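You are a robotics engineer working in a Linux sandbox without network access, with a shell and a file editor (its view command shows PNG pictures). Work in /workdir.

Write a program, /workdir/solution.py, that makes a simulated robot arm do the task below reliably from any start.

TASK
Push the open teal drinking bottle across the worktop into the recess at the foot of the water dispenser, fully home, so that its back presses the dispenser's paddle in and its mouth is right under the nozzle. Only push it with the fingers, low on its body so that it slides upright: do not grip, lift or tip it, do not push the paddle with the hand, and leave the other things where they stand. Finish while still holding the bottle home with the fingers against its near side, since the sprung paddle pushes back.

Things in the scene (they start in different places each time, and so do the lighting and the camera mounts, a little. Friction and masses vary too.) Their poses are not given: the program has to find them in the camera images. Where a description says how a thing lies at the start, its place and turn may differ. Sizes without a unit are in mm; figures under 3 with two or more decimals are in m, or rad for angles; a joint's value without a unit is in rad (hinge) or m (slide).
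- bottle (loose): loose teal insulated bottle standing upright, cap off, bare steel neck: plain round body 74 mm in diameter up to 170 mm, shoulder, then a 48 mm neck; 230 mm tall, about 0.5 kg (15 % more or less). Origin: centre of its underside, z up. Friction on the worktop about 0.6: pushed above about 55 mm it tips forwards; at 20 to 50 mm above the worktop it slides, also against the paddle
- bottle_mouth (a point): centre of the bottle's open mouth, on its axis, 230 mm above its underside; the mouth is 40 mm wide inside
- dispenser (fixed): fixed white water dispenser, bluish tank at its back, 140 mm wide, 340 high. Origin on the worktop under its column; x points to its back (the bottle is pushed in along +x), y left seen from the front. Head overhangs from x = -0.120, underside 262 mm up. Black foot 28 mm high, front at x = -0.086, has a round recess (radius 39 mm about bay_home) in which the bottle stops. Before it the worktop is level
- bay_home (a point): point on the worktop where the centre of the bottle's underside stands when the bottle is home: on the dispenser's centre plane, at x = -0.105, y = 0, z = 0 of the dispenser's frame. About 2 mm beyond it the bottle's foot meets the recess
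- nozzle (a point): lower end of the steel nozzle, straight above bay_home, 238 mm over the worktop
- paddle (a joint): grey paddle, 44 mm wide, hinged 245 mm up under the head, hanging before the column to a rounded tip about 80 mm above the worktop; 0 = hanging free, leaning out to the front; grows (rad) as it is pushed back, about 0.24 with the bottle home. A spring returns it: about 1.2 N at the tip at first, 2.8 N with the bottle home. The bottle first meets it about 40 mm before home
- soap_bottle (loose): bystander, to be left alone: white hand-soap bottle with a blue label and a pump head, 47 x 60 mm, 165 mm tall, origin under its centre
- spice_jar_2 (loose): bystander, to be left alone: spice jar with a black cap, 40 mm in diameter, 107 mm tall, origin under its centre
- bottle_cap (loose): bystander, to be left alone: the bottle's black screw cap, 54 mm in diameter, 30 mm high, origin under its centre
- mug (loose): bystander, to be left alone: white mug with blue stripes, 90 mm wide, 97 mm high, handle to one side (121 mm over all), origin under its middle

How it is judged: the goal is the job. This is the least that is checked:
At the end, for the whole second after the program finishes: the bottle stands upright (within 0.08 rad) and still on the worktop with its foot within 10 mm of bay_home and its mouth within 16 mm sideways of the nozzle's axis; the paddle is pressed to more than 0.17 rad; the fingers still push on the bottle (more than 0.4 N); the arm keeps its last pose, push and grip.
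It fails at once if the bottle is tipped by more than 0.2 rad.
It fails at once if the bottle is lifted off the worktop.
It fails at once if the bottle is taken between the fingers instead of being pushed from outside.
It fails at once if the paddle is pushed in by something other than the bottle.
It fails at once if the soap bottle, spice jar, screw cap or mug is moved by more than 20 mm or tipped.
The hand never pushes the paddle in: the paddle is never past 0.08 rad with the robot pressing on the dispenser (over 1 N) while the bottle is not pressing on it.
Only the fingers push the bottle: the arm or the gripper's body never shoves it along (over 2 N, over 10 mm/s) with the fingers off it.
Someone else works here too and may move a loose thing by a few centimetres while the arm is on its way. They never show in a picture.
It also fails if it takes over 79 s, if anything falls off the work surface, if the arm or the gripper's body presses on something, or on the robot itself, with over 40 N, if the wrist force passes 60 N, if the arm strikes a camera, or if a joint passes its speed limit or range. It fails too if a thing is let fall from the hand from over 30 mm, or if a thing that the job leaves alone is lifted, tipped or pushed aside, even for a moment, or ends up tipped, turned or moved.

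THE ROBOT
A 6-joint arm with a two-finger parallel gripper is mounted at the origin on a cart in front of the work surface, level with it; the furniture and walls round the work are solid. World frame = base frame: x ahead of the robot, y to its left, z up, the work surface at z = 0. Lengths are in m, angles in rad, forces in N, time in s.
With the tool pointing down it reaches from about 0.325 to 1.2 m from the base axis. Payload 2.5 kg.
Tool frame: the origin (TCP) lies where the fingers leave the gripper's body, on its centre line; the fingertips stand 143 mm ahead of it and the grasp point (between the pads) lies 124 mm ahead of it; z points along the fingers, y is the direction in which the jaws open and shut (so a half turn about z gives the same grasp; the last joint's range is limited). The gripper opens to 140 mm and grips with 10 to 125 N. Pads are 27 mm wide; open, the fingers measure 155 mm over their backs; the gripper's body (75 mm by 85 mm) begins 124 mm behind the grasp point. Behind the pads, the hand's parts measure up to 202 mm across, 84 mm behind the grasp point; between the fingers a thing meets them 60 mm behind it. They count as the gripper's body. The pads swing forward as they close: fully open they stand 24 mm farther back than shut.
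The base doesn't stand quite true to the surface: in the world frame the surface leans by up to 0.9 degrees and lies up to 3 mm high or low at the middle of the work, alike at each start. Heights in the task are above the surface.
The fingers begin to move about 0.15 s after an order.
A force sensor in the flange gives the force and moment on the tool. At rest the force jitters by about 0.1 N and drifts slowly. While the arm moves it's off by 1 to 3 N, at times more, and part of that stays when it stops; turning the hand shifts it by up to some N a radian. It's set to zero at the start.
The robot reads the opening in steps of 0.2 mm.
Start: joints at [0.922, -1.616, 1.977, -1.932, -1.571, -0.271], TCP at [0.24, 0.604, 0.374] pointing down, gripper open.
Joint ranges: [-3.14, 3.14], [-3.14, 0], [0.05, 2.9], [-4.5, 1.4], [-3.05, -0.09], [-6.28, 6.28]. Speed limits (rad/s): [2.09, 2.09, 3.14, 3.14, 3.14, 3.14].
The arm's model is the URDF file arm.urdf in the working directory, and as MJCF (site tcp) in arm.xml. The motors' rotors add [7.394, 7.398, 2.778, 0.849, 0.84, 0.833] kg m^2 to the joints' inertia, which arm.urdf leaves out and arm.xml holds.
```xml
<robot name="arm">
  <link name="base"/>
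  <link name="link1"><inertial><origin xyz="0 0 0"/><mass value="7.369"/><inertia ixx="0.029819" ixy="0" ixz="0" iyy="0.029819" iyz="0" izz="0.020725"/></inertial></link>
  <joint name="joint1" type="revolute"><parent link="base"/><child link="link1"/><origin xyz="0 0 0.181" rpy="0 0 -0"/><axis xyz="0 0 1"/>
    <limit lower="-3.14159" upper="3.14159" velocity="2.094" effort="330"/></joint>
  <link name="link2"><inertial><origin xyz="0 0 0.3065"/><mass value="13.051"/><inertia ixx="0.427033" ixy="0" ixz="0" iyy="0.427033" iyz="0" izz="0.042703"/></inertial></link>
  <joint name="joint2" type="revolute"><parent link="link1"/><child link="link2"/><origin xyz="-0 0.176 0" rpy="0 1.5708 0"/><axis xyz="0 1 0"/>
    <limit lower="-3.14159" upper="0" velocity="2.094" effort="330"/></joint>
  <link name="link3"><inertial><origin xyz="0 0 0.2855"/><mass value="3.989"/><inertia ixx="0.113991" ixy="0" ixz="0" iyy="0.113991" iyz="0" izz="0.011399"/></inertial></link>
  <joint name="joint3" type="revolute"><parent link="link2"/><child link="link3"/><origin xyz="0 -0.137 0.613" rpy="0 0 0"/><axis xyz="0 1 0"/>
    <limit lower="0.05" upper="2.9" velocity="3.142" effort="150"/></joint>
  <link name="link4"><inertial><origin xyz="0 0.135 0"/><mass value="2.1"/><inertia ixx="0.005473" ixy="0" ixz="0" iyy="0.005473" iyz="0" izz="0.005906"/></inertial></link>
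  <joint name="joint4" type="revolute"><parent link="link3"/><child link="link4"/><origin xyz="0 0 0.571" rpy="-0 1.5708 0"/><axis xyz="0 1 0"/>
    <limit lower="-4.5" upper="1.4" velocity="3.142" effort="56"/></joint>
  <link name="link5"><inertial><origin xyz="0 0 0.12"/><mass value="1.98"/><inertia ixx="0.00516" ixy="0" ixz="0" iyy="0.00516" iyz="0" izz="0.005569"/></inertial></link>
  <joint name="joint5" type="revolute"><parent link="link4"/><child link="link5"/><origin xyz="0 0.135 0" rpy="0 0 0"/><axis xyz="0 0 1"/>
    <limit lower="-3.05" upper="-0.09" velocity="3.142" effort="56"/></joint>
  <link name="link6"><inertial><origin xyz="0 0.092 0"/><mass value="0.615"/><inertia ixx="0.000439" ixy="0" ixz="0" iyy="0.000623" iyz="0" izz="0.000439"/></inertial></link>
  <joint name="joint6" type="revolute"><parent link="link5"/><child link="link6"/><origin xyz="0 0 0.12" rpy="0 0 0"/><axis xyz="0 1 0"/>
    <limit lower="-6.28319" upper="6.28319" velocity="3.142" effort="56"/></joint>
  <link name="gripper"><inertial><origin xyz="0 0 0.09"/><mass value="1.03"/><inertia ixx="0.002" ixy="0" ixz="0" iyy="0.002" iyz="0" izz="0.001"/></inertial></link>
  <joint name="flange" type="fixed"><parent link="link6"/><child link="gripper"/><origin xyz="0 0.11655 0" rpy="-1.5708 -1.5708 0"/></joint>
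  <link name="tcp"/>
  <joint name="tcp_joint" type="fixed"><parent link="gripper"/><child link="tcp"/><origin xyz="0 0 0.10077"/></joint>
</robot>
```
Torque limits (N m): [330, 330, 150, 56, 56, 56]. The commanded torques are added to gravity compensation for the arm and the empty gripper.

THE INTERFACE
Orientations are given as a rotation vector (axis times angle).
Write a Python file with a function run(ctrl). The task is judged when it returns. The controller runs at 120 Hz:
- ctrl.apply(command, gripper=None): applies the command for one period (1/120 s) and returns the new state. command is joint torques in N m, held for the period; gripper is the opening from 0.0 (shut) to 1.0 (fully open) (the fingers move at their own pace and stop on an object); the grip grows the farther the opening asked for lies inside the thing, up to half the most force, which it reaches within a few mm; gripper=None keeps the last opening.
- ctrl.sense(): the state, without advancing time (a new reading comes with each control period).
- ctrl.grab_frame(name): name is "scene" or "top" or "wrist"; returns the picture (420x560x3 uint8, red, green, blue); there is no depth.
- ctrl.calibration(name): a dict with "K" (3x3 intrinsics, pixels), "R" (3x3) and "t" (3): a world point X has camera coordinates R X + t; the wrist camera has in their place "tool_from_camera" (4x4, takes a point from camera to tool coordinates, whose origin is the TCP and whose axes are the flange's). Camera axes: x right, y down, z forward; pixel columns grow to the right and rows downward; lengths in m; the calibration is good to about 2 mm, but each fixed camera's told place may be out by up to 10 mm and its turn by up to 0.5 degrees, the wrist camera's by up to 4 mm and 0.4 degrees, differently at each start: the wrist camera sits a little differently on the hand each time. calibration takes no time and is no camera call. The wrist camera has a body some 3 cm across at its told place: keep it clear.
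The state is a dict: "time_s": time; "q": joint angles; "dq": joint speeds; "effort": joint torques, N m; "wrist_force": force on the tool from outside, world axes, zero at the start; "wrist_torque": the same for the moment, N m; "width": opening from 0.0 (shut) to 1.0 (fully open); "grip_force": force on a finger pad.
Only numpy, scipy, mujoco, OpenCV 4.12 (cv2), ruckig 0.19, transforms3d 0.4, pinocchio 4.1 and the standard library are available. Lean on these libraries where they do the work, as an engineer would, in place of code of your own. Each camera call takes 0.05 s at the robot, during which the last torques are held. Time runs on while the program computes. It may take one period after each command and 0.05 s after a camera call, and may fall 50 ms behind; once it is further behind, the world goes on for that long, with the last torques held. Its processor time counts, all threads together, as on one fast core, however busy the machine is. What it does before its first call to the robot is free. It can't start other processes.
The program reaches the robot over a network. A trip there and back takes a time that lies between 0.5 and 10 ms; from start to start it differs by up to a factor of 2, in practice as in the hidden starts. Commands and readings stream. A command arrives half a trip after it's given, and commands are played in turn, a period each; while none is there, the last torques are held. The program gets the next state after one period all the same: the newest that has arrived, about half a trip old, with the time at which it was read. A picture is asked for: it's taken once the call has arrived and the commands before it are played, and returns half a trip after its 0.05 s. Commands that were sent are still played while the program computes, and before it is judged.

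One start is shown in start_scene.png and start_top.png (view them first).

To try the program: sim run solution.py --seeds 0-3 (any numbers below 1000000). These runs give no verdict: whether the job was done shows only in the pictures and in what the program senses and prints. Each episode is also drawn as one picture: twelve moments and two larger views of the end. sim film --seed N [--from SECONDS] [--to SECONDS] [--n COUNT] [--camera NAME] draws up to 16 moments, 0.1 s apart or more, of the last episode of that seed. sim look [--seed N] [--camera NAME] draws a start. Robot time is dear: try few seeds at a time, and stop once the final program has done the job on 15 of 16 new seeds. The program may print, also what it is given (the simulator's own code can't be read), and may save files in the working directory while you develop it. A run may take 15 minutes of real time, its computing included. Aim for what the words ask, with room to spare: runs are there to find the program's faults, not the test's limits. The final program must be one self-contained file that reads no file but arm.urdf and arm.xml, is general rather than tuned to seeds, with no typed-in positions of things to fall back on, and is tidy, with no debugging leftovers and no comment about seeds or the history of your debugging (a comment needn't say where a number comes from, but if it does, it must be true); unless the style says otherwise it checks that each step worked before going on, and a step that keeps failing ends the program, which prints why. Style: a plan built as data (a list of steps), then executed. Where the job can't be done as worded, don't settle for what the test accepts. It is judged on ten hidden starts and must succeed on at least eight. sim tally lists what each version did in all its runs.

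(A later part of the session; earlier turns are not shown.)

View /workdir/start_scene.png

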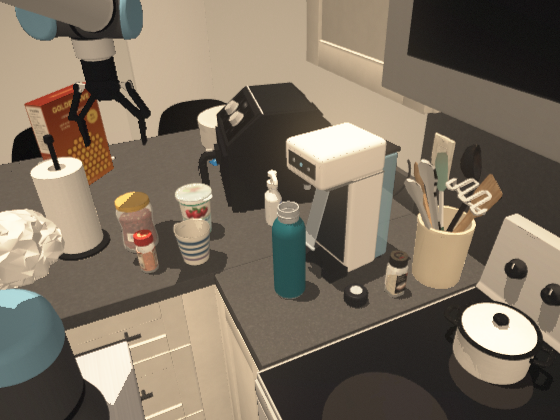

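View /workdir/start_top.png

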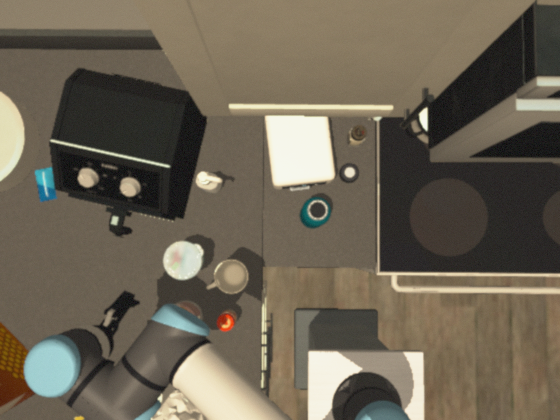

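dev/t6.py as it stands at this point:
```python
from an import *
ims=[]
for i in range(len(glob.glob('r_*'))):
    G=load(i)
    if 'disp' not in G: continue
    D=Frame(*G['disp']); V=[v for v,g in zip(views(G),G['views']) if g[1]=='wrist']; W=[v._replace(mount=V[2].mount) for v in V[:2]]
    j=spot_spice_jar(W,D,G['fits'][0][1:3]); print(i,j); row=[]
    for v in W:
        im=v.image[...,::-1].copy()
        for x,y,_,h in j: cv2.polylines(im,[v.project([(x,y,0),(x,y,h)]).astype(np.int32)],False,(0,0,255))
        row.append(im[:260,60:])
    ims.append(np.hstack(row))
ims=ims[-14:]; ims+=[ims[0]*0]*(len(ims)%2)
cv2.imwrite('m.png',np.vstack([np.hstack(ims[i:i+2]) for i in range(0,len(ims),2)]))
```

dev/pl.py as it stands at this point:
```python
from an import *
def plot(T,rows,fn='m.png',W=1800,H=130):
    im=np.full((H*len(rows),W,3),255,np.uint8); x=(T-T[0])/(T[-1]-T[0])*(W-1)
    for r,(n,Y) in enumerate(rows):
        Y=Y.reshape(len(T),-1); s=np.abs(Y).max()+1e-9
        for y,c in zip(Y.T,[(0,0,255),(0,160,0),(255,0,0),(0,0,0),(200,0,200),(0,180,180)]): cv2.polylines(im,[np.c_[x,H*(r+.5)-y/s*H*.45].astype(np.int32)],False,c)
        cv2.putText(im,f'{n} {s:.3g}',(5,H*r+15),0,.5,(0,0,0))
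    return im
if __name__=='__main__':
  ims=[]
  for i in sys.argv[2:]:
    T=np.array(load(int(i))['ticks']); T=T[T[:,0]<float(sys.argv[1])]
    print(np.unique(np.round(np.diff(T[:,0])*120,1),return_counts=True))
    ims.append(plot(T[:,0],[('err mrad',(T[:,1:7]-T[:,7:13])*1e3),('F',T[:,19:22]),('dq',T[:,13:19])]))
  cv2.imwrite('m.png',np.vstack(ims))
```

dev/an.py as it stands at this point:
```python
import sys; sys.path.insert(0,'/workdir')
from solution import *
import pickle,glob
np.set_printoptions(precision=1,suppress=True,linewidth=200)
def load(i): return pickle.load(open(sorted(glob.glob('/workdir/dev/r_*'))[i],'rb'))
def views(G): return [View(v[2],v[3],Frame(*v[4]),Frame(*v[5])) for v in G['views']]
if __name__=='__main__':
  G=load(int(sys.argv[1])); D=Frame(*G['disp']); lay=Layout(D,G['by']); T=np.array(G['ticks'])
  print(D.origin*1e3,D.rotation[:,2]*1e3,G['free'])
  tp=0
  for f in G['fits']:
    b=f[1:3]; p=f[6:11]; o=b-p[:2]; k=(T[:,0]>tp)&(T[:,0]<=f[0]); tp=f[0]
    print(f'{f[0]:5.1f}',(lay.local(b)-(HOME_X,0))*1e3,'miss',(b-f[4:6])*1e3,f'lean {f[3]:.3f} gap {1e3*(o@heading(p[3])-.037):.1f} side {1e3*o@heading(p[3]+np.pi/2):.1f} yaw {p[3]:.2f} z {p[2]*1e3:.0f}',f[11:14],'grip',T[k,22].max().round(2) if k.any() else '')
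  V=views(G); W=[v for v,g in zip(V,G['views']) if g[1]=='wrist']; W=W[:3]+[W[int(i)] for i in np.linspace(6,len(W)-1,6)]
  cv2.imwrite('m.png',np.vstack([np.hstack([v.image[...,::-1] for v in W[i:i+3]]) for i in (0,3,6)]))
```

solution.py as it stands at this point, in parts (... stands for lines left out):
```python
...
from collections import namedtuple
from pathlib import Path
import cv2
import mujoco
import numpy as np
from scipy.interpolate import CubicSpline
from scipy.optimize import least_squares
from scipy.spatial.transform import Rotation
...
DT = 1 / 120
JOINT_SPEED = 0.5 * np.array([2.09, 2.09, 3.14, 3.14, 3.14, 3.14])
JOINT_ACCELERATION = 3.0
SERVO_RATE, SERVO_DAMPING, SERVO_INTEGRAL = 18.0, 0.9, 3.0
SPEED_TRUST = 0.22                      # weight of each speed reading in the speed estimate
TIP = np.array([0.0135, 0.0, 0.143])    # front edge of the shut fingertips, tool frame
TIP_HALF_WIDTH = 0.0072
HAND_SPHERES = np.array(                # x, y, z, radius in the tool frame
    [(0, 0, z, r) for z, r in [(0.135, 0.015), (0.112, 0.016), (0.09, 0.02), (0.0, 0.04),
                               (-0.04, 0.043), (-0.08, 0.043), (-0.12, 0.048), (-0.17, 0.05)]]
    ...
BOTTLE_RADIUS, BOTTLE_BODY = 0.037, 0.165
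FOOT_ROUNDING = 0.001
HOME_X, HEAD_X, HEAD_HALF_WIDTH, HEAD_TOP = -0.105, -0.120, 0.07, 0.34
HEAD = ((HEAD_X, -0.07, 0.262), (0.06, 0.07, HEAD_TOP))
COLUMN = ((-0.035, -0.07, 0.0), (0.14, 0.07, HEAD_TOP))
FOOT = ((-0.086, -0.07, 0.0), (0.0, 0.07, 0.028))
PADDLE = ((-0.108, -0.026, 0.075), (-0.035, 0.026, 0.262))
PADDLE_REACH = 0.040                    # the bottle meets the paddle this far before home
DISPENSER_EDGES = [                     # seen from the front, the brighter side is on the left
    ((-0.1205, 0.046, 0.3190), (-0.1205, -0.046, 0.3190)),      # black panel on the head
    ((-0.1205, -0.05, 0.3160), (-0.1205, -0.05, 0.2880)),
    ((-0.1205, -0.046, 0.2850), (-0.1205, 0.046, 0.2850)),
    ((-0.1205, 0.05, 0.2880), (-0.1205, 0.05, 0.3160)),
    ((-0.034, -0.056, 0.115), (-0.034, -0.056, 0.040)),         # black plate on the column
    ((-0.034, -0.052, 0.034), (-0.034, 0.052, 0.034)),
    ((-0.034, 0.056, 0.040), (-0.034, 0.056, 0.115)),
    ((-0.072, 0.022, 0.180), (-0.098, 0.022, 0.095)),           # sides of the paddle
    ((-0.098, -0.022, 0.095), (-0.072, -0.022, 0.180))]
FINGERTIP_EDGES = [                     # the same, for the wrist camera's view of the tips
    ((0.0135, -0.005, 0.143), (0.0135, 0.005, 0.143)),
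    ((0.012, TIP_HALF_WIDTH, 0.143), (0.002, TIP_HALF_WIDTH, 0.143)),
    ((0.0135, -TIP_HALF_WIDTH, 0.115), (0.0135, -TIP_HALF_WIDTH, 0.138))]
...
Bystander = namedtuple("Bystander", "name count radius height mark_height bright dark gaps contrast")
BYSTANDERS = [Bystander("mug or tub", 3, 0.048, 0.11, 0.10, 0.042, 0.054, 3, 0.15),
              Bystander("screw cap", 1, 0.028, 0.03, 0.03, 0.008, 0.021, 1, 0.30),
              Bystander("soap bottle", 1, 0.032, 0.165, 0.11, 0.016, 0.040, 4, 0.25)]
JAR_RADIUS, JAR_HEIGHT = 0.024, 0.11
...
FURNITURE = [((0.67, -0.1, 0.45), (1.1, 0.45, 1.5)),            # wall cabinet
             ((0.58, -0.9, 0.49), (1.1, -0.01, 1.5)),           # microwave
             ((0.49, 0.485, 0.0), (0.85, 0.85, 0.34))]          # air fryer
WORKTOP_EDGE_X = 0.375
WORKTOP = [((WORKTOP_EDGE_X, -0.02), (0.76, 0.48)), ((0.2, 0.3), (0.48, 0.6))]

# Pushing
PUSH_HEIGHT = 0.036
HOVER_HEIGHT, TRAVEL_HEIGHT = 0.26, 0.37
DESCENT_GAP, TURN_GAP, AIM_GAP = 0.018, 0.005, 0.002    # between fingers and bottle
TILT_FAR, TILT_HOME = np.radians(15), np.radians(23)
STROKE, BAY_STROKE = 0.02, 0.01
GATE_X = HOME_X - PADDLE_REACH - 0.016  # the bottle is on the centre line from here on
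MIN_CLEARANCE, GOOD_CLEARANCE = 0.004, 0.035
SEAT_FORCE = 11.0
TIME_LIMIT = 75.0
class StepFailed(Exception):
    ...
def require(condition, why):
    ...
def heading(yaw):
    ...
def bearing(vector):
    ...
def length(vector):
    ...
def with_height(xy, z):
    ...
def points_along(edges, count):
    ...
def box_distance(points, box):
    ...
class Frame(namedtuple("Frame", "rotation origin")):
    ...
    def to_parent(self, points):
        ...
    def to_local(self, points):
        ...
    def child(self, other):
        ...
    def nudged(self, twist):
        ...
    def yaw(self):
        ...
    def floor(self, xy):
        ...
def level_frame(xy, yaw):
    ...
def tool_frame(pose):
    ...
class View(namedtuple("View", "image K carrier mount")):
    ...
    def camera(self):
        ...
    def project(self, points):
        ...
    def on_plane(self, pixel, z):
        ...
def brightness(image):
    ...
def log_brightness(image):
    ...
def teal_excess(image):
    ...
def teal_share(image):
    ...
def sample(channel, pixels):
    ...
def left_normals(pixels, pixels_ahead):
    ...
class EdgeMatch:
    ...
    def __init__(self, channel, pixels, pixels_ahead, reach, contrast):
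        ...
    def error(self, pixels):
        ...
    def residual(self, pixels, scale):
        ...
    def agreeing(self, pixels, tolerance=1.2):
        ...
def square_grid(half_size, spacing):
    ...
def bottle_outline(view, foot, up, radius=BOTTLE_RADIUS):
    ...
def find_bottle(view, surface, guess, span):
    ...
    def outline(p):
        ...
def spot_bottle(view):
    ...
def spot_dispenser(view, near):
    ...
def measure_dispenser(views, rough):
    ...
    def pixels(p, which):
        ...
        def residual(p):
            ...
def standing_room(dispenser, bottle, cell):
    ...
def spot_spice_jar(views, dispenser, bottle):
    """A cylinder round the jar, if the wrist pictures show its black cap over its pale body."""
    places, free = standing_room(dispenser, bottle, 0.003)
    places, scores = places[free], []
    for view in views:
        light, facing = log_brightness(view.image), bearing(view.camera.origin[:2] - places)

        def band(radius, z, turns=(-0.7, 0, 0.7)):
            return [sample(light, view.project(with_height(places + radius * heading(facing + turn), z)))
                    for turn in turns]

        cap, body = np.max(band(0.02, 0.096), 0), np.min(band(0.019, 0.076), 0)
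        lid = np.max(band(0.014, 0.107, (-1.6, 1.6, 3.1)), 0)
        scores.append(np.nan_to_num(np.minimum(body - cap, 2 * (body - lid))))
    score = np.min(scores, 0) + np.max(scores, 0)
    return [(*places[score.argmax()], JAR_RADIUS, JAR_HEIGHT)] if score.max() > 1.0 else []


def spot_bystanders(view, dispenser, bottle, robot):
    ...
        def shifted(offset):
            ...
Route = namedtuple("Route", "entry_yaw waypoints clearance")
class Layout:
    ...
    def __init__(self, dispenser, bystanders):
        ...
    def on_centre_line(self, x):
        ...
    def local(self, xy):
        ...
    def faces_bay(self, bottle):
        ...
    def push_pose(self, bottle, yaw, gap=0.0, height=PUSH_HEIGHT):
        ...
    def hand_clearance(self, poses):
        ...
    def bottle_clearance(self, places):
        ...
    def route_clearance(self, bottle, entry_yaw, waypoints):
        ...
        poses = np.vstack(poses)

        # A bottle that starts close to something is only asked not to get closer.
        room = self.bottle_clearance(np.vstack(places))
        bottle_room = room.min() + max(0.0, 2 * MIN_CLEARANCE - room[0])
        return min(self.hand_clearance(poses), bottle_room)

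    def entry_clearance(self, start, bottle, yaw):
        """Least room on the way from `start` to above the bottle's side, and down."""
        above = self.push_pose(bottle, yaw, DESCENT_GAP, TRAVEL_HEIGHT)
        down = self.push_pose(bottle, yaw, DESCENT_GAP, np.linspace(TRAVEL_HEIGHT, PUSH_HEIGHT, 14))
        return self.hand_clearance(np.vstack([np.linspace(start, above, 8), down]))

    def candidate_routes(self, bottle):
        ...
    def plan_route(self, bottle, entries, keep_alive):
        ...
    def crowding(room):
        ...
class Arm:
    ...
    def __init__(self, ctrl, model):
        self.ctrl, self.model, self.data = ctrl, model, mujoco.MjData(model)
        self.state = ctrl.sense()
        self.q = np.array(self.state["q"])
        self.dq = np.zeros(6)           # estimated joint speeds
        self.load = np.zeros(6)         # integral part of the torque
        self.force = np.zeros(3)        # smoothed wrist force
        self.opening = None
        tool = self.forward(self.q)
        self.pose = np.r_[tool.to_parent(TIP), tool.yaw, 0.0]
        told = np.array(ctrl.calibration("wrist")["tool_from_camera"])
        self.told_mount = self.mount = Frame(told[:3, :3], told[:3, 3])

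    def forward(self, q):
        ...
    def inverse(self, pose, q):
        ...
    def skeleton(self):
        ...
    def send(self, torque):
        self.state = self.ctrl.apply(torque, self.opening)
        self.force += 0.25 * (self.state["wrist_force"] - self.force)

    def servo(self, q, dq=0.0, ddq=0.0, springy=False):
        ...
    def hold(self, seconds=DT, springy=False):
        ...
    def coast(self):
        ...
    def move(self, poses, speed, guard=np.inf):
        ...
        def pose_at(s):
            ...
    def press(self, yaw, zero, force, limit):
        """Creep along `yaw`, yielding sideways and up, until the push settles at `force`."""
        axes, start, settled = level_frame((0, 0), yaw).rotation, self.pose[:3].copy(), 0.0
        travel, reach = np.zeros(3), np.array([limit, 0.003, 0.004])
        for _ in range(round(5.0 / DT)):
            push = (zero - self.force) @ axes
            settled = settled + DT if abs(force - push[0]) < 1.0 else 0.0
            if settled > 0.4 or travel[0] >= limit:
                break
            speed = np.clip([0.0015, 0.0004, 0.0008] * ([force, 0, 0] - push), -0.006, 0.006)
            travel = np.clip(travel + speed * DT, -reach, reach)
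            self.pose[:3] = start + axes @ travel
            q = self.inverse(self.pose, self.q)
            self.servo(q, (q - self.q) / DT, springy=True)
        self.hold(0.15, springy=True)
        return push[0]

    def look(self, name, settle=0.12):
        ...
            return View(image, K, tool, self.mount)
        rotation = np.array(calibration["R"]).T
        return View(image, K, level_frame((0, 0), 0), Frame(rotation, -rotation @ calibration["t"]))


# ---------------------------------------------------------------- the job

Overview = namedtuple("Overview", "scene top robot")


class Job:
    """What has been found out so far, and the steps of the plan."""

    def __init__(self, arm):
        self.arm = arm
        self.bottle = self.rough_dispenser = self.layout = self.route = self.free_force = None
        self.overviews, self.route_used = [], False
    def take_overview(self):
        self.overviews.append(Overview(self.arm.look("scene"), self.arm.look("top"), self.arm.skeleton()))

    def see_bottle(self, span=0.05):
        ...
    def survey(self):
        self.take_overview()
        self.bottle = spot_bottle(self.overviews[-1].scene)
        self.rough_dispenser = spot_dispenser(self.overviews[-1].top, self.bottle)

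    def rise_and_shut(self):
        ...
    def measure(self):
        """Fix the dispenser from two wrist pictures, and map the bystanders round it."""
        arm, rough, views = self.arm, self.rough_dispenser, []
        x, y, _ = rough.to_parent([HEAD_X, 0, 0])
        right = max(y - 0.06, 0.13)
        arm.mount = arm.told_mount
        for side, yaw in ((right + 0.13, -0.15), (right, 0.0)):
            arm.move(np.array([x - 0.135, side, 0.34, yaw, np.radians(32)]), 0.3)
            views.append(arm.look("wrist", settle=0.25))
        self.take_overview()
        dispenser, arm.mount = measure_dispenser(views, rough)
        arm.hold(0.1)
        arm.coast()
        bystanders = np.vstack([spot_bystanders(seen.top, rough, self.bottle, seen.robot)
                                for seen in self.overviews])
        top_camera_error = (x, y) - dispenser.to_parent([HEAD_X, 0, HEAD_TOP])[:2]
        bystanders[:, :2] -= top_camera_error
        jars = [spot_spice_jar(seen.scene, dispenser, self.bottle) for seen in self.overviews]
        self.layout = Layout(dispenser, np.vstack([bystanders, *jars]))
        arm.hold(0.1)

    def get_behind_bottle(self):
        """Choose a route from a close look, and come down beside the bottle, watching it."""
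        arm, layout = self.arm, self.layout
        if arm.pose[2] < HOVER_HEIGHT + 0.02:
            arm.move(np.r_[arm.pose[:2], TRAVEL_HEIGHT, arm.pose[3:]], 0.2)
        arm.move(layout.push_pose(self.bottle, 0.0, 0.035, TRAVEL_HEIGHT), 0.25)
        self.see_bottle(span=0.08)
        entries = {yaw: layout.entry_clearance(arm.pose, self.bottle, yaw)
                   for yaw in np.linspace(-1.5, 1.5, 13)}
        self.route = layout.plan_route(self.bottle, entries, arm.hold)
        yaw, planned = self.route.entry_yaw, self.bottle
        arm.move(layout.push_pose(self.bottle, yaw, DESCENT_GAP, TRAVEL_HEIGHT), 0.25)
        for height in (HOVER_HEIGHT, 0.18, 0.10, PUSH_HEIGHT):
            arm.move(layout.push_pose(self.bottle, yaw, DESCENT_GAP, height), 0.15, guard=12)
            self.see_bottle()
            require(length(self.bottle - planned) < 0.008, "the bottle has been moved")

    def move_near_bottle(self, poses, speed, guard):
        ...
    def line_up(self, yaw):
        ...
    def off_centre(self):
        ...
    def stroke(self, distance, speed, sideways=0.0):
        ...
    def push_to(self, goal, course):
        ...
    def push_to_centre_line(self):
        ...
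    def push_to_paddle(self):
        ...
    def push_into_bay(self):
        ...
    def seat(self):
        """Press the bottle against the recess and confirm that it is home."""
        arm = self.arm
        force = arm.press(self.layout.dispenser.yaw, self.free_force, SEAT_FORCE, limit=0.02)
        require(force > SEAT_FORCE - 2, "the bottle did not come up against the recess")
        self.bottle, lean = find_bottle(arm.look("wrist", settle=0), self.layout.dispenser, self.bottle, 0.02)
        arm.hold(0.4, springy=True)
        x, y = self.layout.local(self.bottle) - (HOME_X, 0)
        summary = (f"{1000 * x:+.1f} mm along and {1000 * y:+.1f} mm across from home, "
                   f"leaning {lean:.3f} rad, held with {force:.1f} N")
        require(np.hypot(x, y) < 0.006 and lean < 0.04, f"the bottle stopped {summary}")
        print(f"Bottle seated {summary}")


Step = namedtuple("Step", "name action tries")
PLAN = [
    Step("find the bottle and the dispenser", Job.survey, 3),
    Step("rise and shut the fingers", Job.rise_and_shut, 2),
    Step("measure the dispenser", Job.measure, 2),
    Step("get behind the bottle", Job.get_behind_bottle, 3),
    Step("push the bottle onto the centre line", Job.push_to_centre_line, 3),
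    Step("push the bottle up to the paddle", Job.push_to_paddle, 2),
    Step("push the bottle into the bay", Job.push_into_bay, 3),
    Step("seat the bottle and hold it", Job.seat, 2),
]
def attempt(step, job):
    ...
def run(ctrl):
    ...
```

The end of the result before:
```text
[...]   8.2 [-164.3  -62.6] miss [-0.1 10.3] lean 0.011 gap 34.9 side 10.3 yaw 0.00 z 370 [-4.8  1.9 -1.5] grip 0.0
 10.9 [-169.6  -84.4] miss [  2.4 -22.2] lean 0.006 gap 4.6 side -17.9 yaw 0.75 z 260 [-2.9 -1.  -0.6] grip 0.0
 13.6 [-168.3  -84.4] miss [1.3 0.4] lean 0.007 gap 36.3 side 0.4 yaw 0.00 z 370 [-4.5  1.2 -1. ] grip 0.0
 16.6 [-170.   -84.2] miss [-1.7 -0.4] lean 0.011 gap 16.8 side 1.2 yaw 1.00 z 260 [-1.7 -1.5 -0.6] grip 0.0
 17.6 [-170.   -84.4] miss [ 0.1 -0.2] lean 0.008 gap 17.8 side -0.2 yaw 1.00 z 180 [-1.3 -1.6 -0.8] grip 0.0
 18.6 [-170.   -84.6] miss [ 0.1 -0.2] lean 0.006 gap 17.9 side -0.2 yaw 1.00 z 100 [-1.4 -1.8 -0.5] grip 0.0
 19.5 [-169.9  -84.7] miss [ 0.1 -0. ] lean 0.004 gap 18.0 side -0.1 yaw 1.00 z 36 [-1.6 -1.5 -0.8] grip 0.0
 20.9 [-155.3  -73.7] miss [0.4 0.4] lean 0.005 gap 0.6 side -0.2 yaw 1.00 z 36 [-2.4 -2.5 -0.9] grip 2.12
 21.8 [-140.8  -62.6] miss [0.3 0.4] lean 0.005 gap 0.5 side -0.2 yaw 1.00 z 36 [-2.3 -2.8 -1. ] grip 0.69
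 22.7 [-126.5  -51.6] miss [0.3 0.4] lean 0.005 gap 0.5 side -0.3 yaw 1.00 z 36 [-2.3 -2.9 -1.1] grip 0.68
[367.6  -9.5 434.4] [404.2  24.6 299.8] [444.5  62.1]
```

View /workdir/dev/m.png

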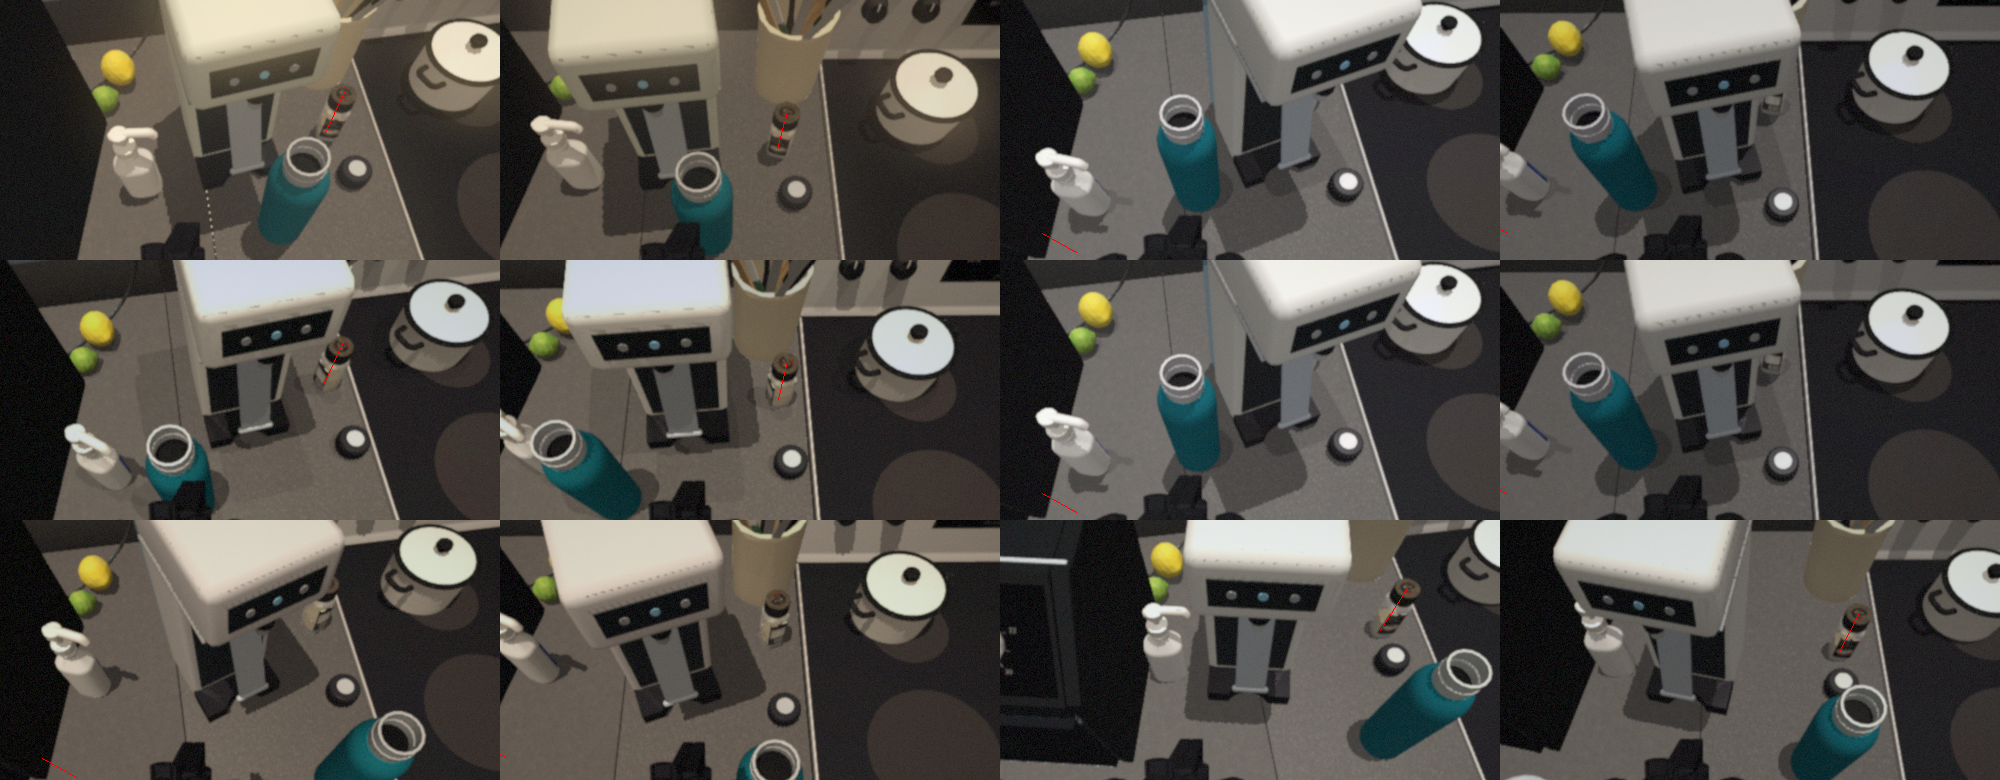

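```bash
cd /workdir; python - <<'E'
s=open('solution.py').read()
def rep(a,b):
    global s
    assert s.count(a)==1,a
    s=s.replace(a,b)
rep('''        scores.append(np.nan_to_num(np.minimum(body - cap, 2 * (body - lid))))
    score = np.min(scores, 0) + np.max(scores, 0)
    return [(*places[score.argmax()], JAR_RADIUS, JAR_HEIGHT)] if score.max() > 1.0 else []
''','''        beside = np.min(band(0.028, 0.096, (-1.6, 1.6)), 0)
        scores.append(np.nan_to_num(np.min([body - cap, 2 * (body - lid), 3 * (beside - cap)], 0)))
    score = np.min(scores, 0)
    return [(*places[score.argmax()], JAR_RADIUS, JAR_HEIGHT)] if score.max() > 0.3 else []
''')
rep('''Overview = namedtuple("Overview", "scene top robot")


''','')
rep('''        self.overviews.append(Overview(self.arm.look("scene"), self.arm.look("top"), self.arm.skeleton()))
''','''        self.overviews.append((self.arm.look("top"), self.arm.skeleton()))
''')
rep('''        self.take_overview()
        self.bottle = spot_bottle(self.overviews[-1].scene)
        self.rough_dispenser = spot_dispenser(self.overviews[-1].top, self.bottle)
''','''        self.bottle = spot_bottle(self.arm.look("scene"))
        self.take_overview()
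        self.rough_dispenser = spot_dispenser(self.overviews[-1][0], self.bottle)
''')
rep('''spot_bystanders(seen.top, rough, self.bottle, seen.robot)
                                for seen in self.overviews])''','''spot_bystanders(view, rough, self.bottle, robot)
                                for view, robot in self.overviews])''')
rep('''        jars = [spot_spice_jar(seen.scene, dispenser, self.bottle) for seen in self.overviews]
        self.layout = Layout(dispenser, np.vstack([bystanders, *jars]))
''','''        jar = spot_spice_jar([view._replace(mount=arm.mount) for view in views], dispenser, self.bottle)
        self.layout = Layout(dispenser, [*bystanders, *jar])
''')
# descent gap
rep("DESCENT_GAP, TURN_GAP, AIM_GAP = 0.018, 0.005, 0.002    # between fingers and bottle","DESCENT_GAPS = (0.045, 0.03, 0.018)     # between fingers and bottle: the widest that fits\nTURN_GAP, AIM_GAP = 0.005, 0.002")
rep("def entry_clearance(self, start, bottle, yaw):","def entry_clearance(self, start, bottle, yaw, gap=DESCENT_GAPS[-1]):")
rep("above = self.push_pose(bottle, yaw, DESCENT_GAP, TRAVEL_HEIGHT)","above = self.push_pose(bottle, yaw, gap, TRAVEL_HEIGHT)")
rep("down = self.push_pose(bottle, yaw, DESCENT_GAP, np","down = self.push_pose(bottle, yaw, gap, np")
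rep('''        arm.move(layout.push_pose(self.bottle, yaw, DESCENT_GAP, TRAVEL_HEIGHT), 0.25)
        for height in (HOVER_HEIGHT, 0.18, 0.10, PUSH_HEIGHT):
            arm.move(layout.push_pose(self.bottle, yaw, DESCENT_GAP, height), 0.15, guard=12)
            self.see_bottle()
''','''        gap = next(gap for gap in DESCENT_GAPS
                   if layout.entry_clearance(arm.pose, planned, yaw, gap) >= min(entries[yaw], 0.02))
        arm.move(layout.push_pose(planned, yaw, gap, TRAVEL_HEIGHT), 0.25)
        for height, clear in [*((z, gap) for z in DESCENT_HEIGHTS), (PUSH_HEIGHT, 0.012)]:
            arm.move(layout.push_pose(self.bottle, yaw, clear, height), 0.15, guard=12)
            self.see_bottle(span=0.06)
''')
rep("HOVER_HEIGHT, TRAVEL_HEIGHT = 0.26, 0.37\n","TRAVEL_HEIGHT = 0.37\nDESCENT_HEIGHTS = (0.25, 0.19, 0.12, PUSH_HEIGHT)\n")
rep("if arm.pose[2] < HOVER_HEIGHT + 0.02:","if arm.pose[2] < 0.3:")
# steady hold
rep('''        self.force = np.zeros(3)        # smoothed wrist force
''','''        self.torque = np.zeros(6)       # smoothed command
        self.force = np.zeros(3)        # smoothed wrist force
''')
rep('''        self.force += 0.25''','''        self.torque += 0.1 * (torque - self.torque)
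        self.force += 0.25''')
rep('''        self.hold(0.15, springy=True)
        return push[0]
''','''        self.hold(0.3, springy=True)

        # Take the push over as a steady load, so that it stays on while the program looks.
        self.load, self.q = self.torque.copy(), np.array(self.state["q"])
        self.pose[:3] = self.forward(self.q).to_parent(TIP)
        self.hold(0.2, springy=True)
        return (zero - self.force) @ axes[:, 0]
''')
rep('''        require(np.hypot(x, y) < 0.006 and lean < 0.04,''','''        require(-0.002 < x < 0.007 and abs(y) < 0.005 and lean < 0.04,''')
open('solution.py','w').write(s)
E
sed -i 's/    if job.route: _LOG/    if job.route and "behind" in step.name: _LOG/' dev/mk.sh; dev/mk.sh; (cd dev; python t6.py); sim run logged.py --seeds 100-103; cd dev; python t6.py | tail -4; cp m.png mj.png; python pl.py 80 -4 -3 -2 -1 >/dev/null
```

View /workdir/dev/m.png

View /workdir/dev/mj.png

```text
0 [(np.float64(0.7222315521843041), np.float64(0.05827931810338183), 0.024, 0.11)]
1 []
2 [(np.float64(0.7375574987953939), np.float64(0.017107387701466525), 0.024, 0.11)]
4 []
5 []
6 [(np.float64(0.7076364837300688), np.float64(0.036695058604109376), 0.024, 0.11)]
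seed 100: ran (36.52 s, 0.31 s of it while the program computed)
  peaks (forces smoothed over 0.04 s; joint_speed as a share of its limit): {'wrist_N': 10.53, 'joint_speed': 0.48}
  printed:
    route [0.526 0.163] 1.0 [[0.561, 0.235], [0.596, 0.266]] 0.031 home [0.65  0.252] -0.26
    Bottle seated +2.7 mm along and -0.2 mm across from home, leaning 0.002 rad, held with 10.6 N
    [0.4, 1.8, 6.2, 14.0, 23.1, 27.4, 30.9, 35.2]
    /workdir/dev/r_1799228178.14.pkl
seed 101: ran (31.64 s, 0.33 s of it while the program computed)
  peaks (forces smoothed over 0.04 s; joint_speed as a share of its limit): {'wrist_N': 11.06, 'joint_speed': 0.41}
  printed:
    route [0.546 0.235] -0.75 [[0.596, 0.191]] 0.031 home [0.652 0.194] 0.05
    Bottle seated +3.3 mm along and +0.0 mm across from home, leaning 0.002 rad, held with 10.8 N
    [0.4, 1.8, 6.4, 13.8, 18.5, 22.5, 26.0, 30.3]
    /workdir/dev/r_1799228167.12.pkl
seed 102: ran (15.34 s, 0.33 s of it while the program computed)
  peaks (forces smoothed over 0.04 s; joint_speed as a share of its limit): {'wrist_N': 1.18, 'joint_speed': 0.36}
  printed:
    'get behind the bottle' failed (try 1 of 3): no route for the bottle leaves the hand enough room
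    'get behind the bottle' failed (try 2 of 3): no route for the bottle leaves the hand enough room
    'get behind the bottle' failed (try 3 of 3): no route for the bottle leaves the hand enough room
    Stopping: could not get behind the bottle.
    [0.4, 1.9, 6.1, 14.0]
    /workdir/dev/r_1799228143.69.pkl
seed 103: ran (40.75 s, 0.28 s of it while the program computed)
  peaks (forces smoothed over 0.04 s; joint_speed as a share of its limit): {'wrist_N': 10.75, 'joint_speed': 0.43}; upsets: ['bottle was moved 18 mm at 10.8 s']
  printed:
    'get behind the bottle' failed (try 1 of 3): the bottle has been moved
    route [0.476 0.042] 1.0 [[0.545, 0.129]] 0.031 home [0.601 0.138] 0.16
    Bottle seated +3.7 mm along and +0.1 mm across from home, leaning 0.000 rad, held with 10.8 N
    [0.4, 1.8, 6.5, 21.2, 27.6, 31.6, 35.0, 39.5]
    /workdir/dev/r_1799228179.87.pkl
seed 100 drawn, picture: /workdir/pics/film_14_100.png
seed 101 drawn, picture: /workdir/pics/film_14_101.png
seed 102 drawn, picture: /workdir/pics/film_14_102.png
seed 103 drawn, picture: /workdir/pics/film_14_103.png
4 run
7 [(np.float64(0.7396701836159747), np.float64(0.03454512980909774), 0.024, 0.11)]
8 [(np.float64(0.7308185004165981), np.float64(0.016626069015423406), 0.024, 0.11)]
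9 [(np.float64(0.7496164622760908), np.float64(0.023932200560945582), 0.024, 0.11)]
10 []
```

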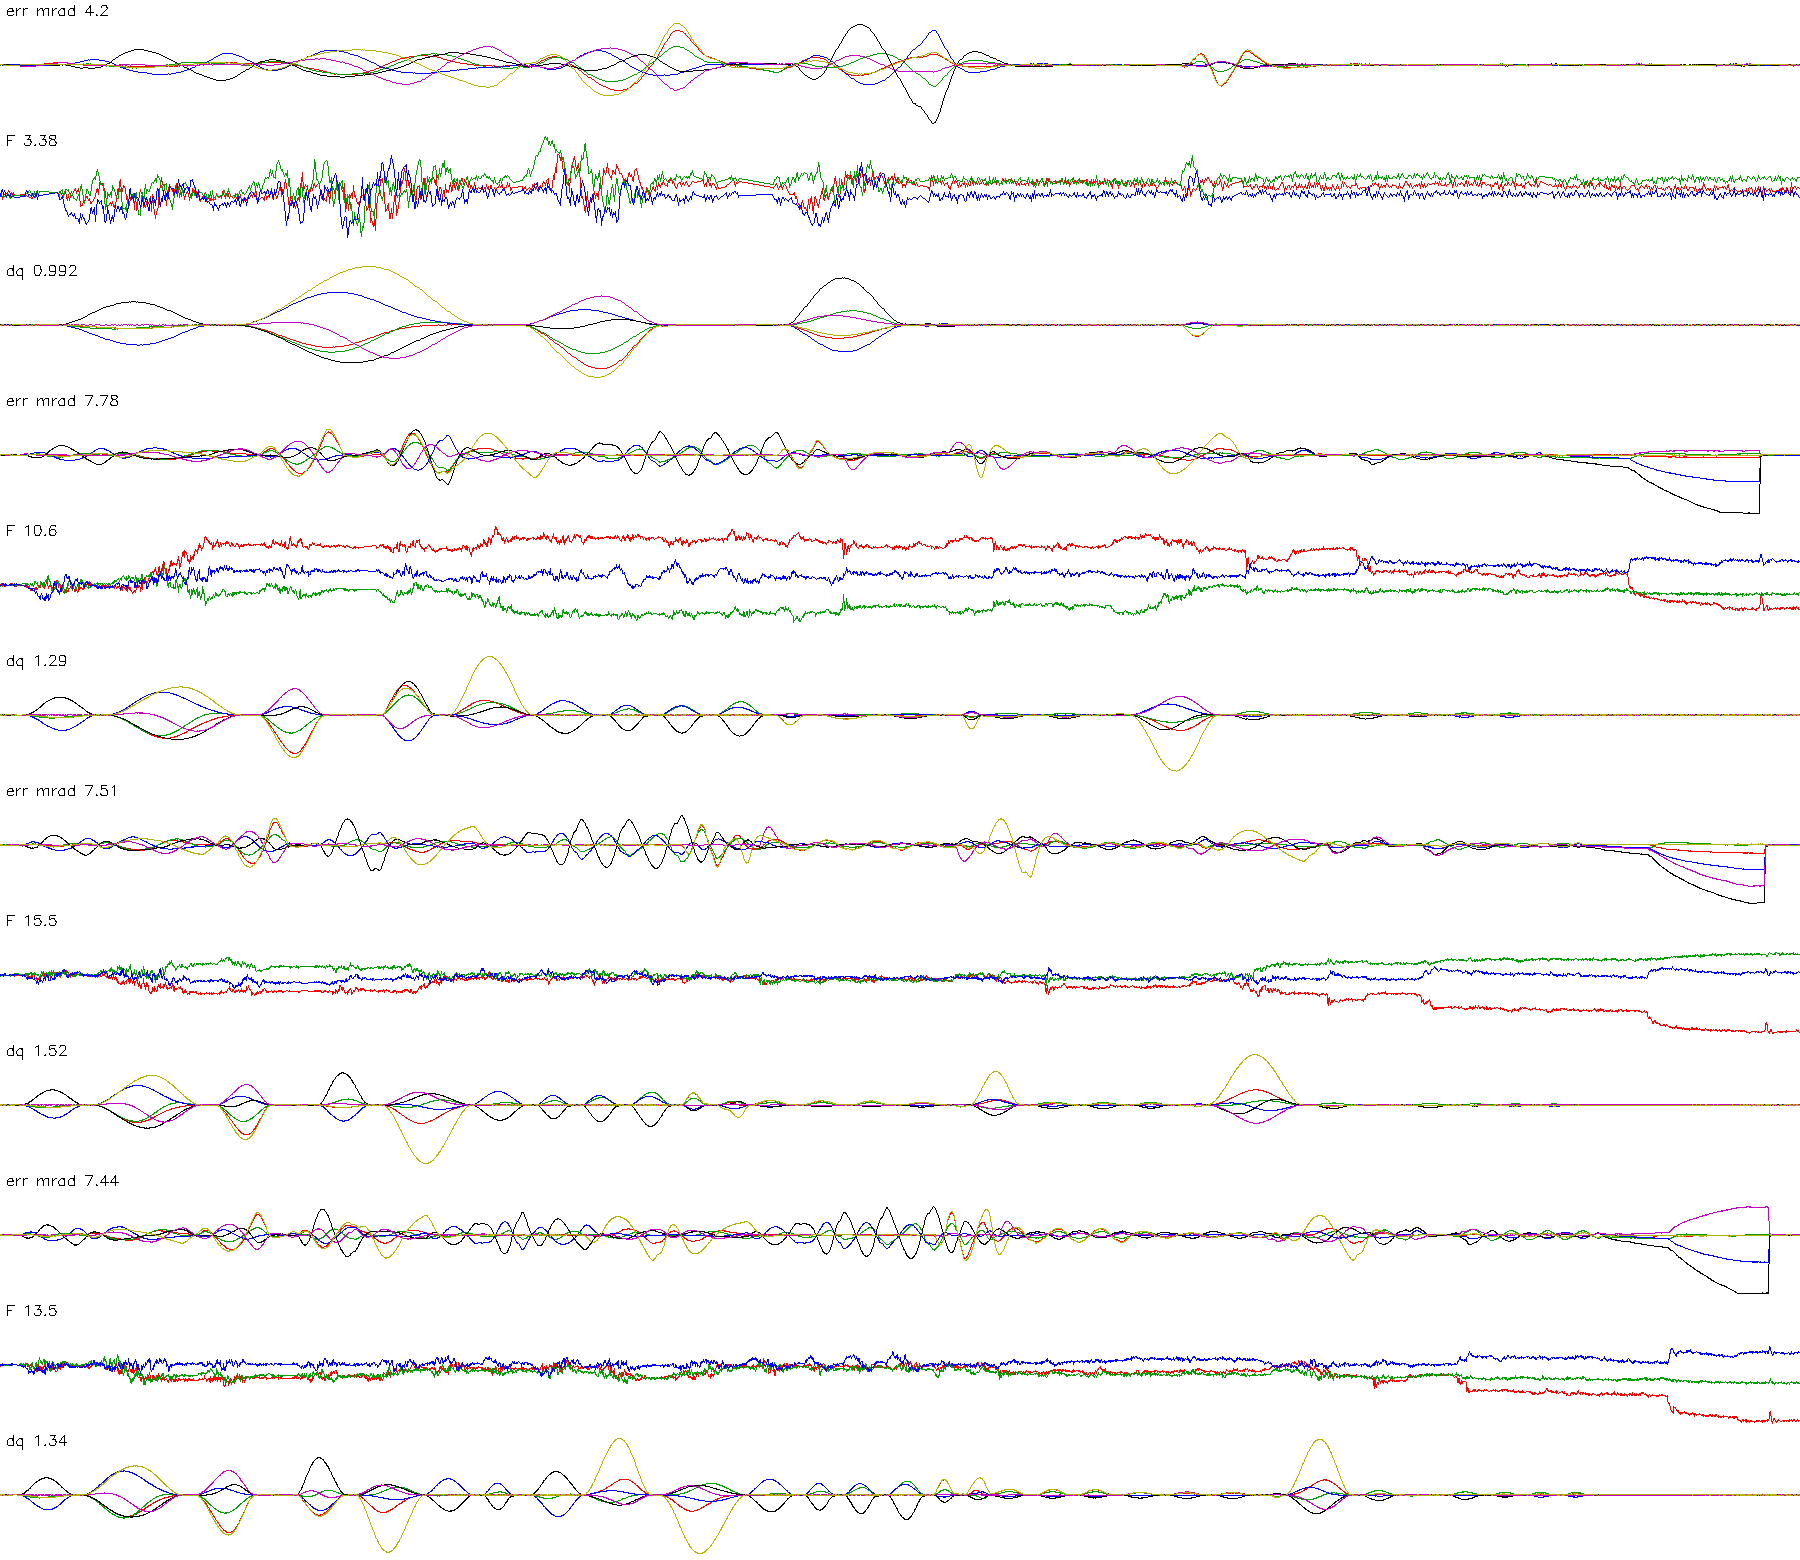

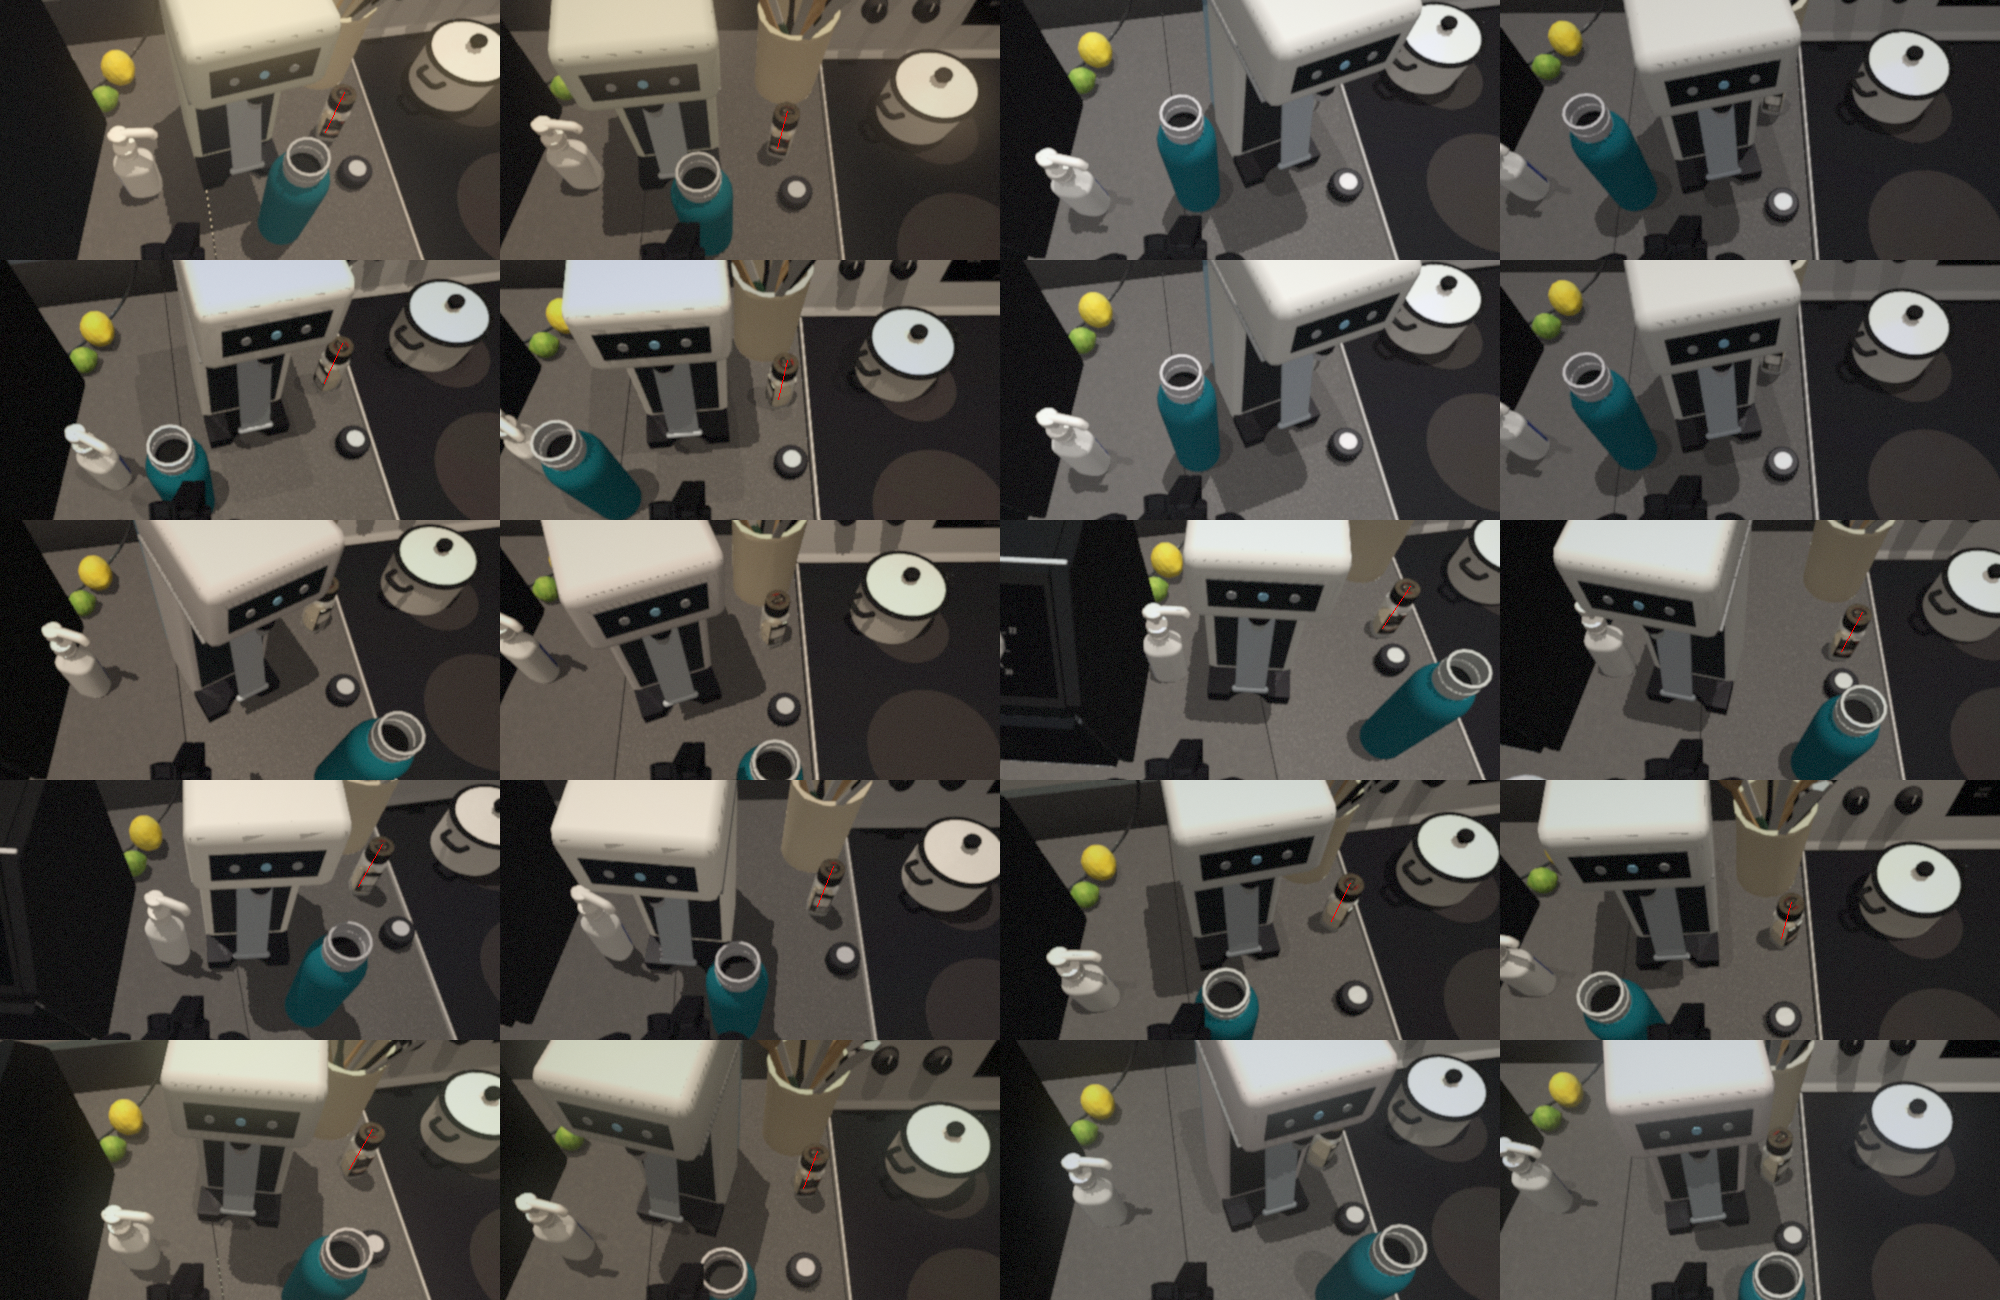

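```bash
cd /workdir/dev; cat > t7.py <<'E'
from an import *
G=load(int(sys.argv[1])); D=Frame(*G['disp']); lay=Layout(D,G['by']); b=G['fits'][1][1:3]
print(np.array(G['by'])*1e3,b*1e3,lay.home*1e3,D.yaw,lay.local(b)*1e3)
g=lay.on_centre_line(GATE_X)
for y in np.linspace(-1.5,2,8): print(y,lay.hand_clearance(lay.push_pose(b,np.array([y]),.005))*1e3,lay.hand_clearance(lay.push_pose(g,np.array([y]),.005))*1e3)
print(lay.bottle_clearance(np.array([b,g]))*1e3)
ims=[]
for v,gg in list(zip(views(G),G['views']))[:7]:
    if gg[1]=='scene':continue
    im=v.image[...,::-1].copy()
    for x,y,ra,h in G['by']: cv2.polylines(im,[v.project(with_height(np.array([x,y])+ra*heading(np.linspace(0,6.3,20)),min(h,.11))).round().astype(np.int32)],True,(0,0,255))
    ims.append(im)
cv2.imwrite('m.png',np.vstack([np.hstack(ims[:3]),np.hstack(ims[3:6])]))
E
python t7.py 7
```

View /workdir/dev/m.png

```text
[[338.3 372.7  48.  110. ]
 [398.3 498.7  48.  110. ]
 [629.3   6.7  28.   30. ]
 [659.3 405.7  32.  165. ]
 [338.3 372.7  48.  110. ]
 [398.3 498.7  48.  110. ]
 [233.3 507.7  48.  110. ]
 [629.3   6.7  28.   30. ]
 [659.3 405.7  32.  165. ]
 [739.7  34.5  24.  110. ]] [523.3 187.5] [588.6 272.2] -0.10264643533749135 [-161.3  -90.9]
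-1.5 2.388848936623198 -18.302547598256815
-1.0 53.46941487524936 23.612131005119316
-0.5 77.2808115205277 45.391984412487936
0.0 79.83185569481257 55.995387663473245
0.5 76.10734109262089 62.525639459001134
1.0 66.34583642832374 28.74475483244983
1.5 51.17882410792753 -8.014373117336408
2.0 31.32283678638683 -23.917086446679594
[56.2 31. ]
```

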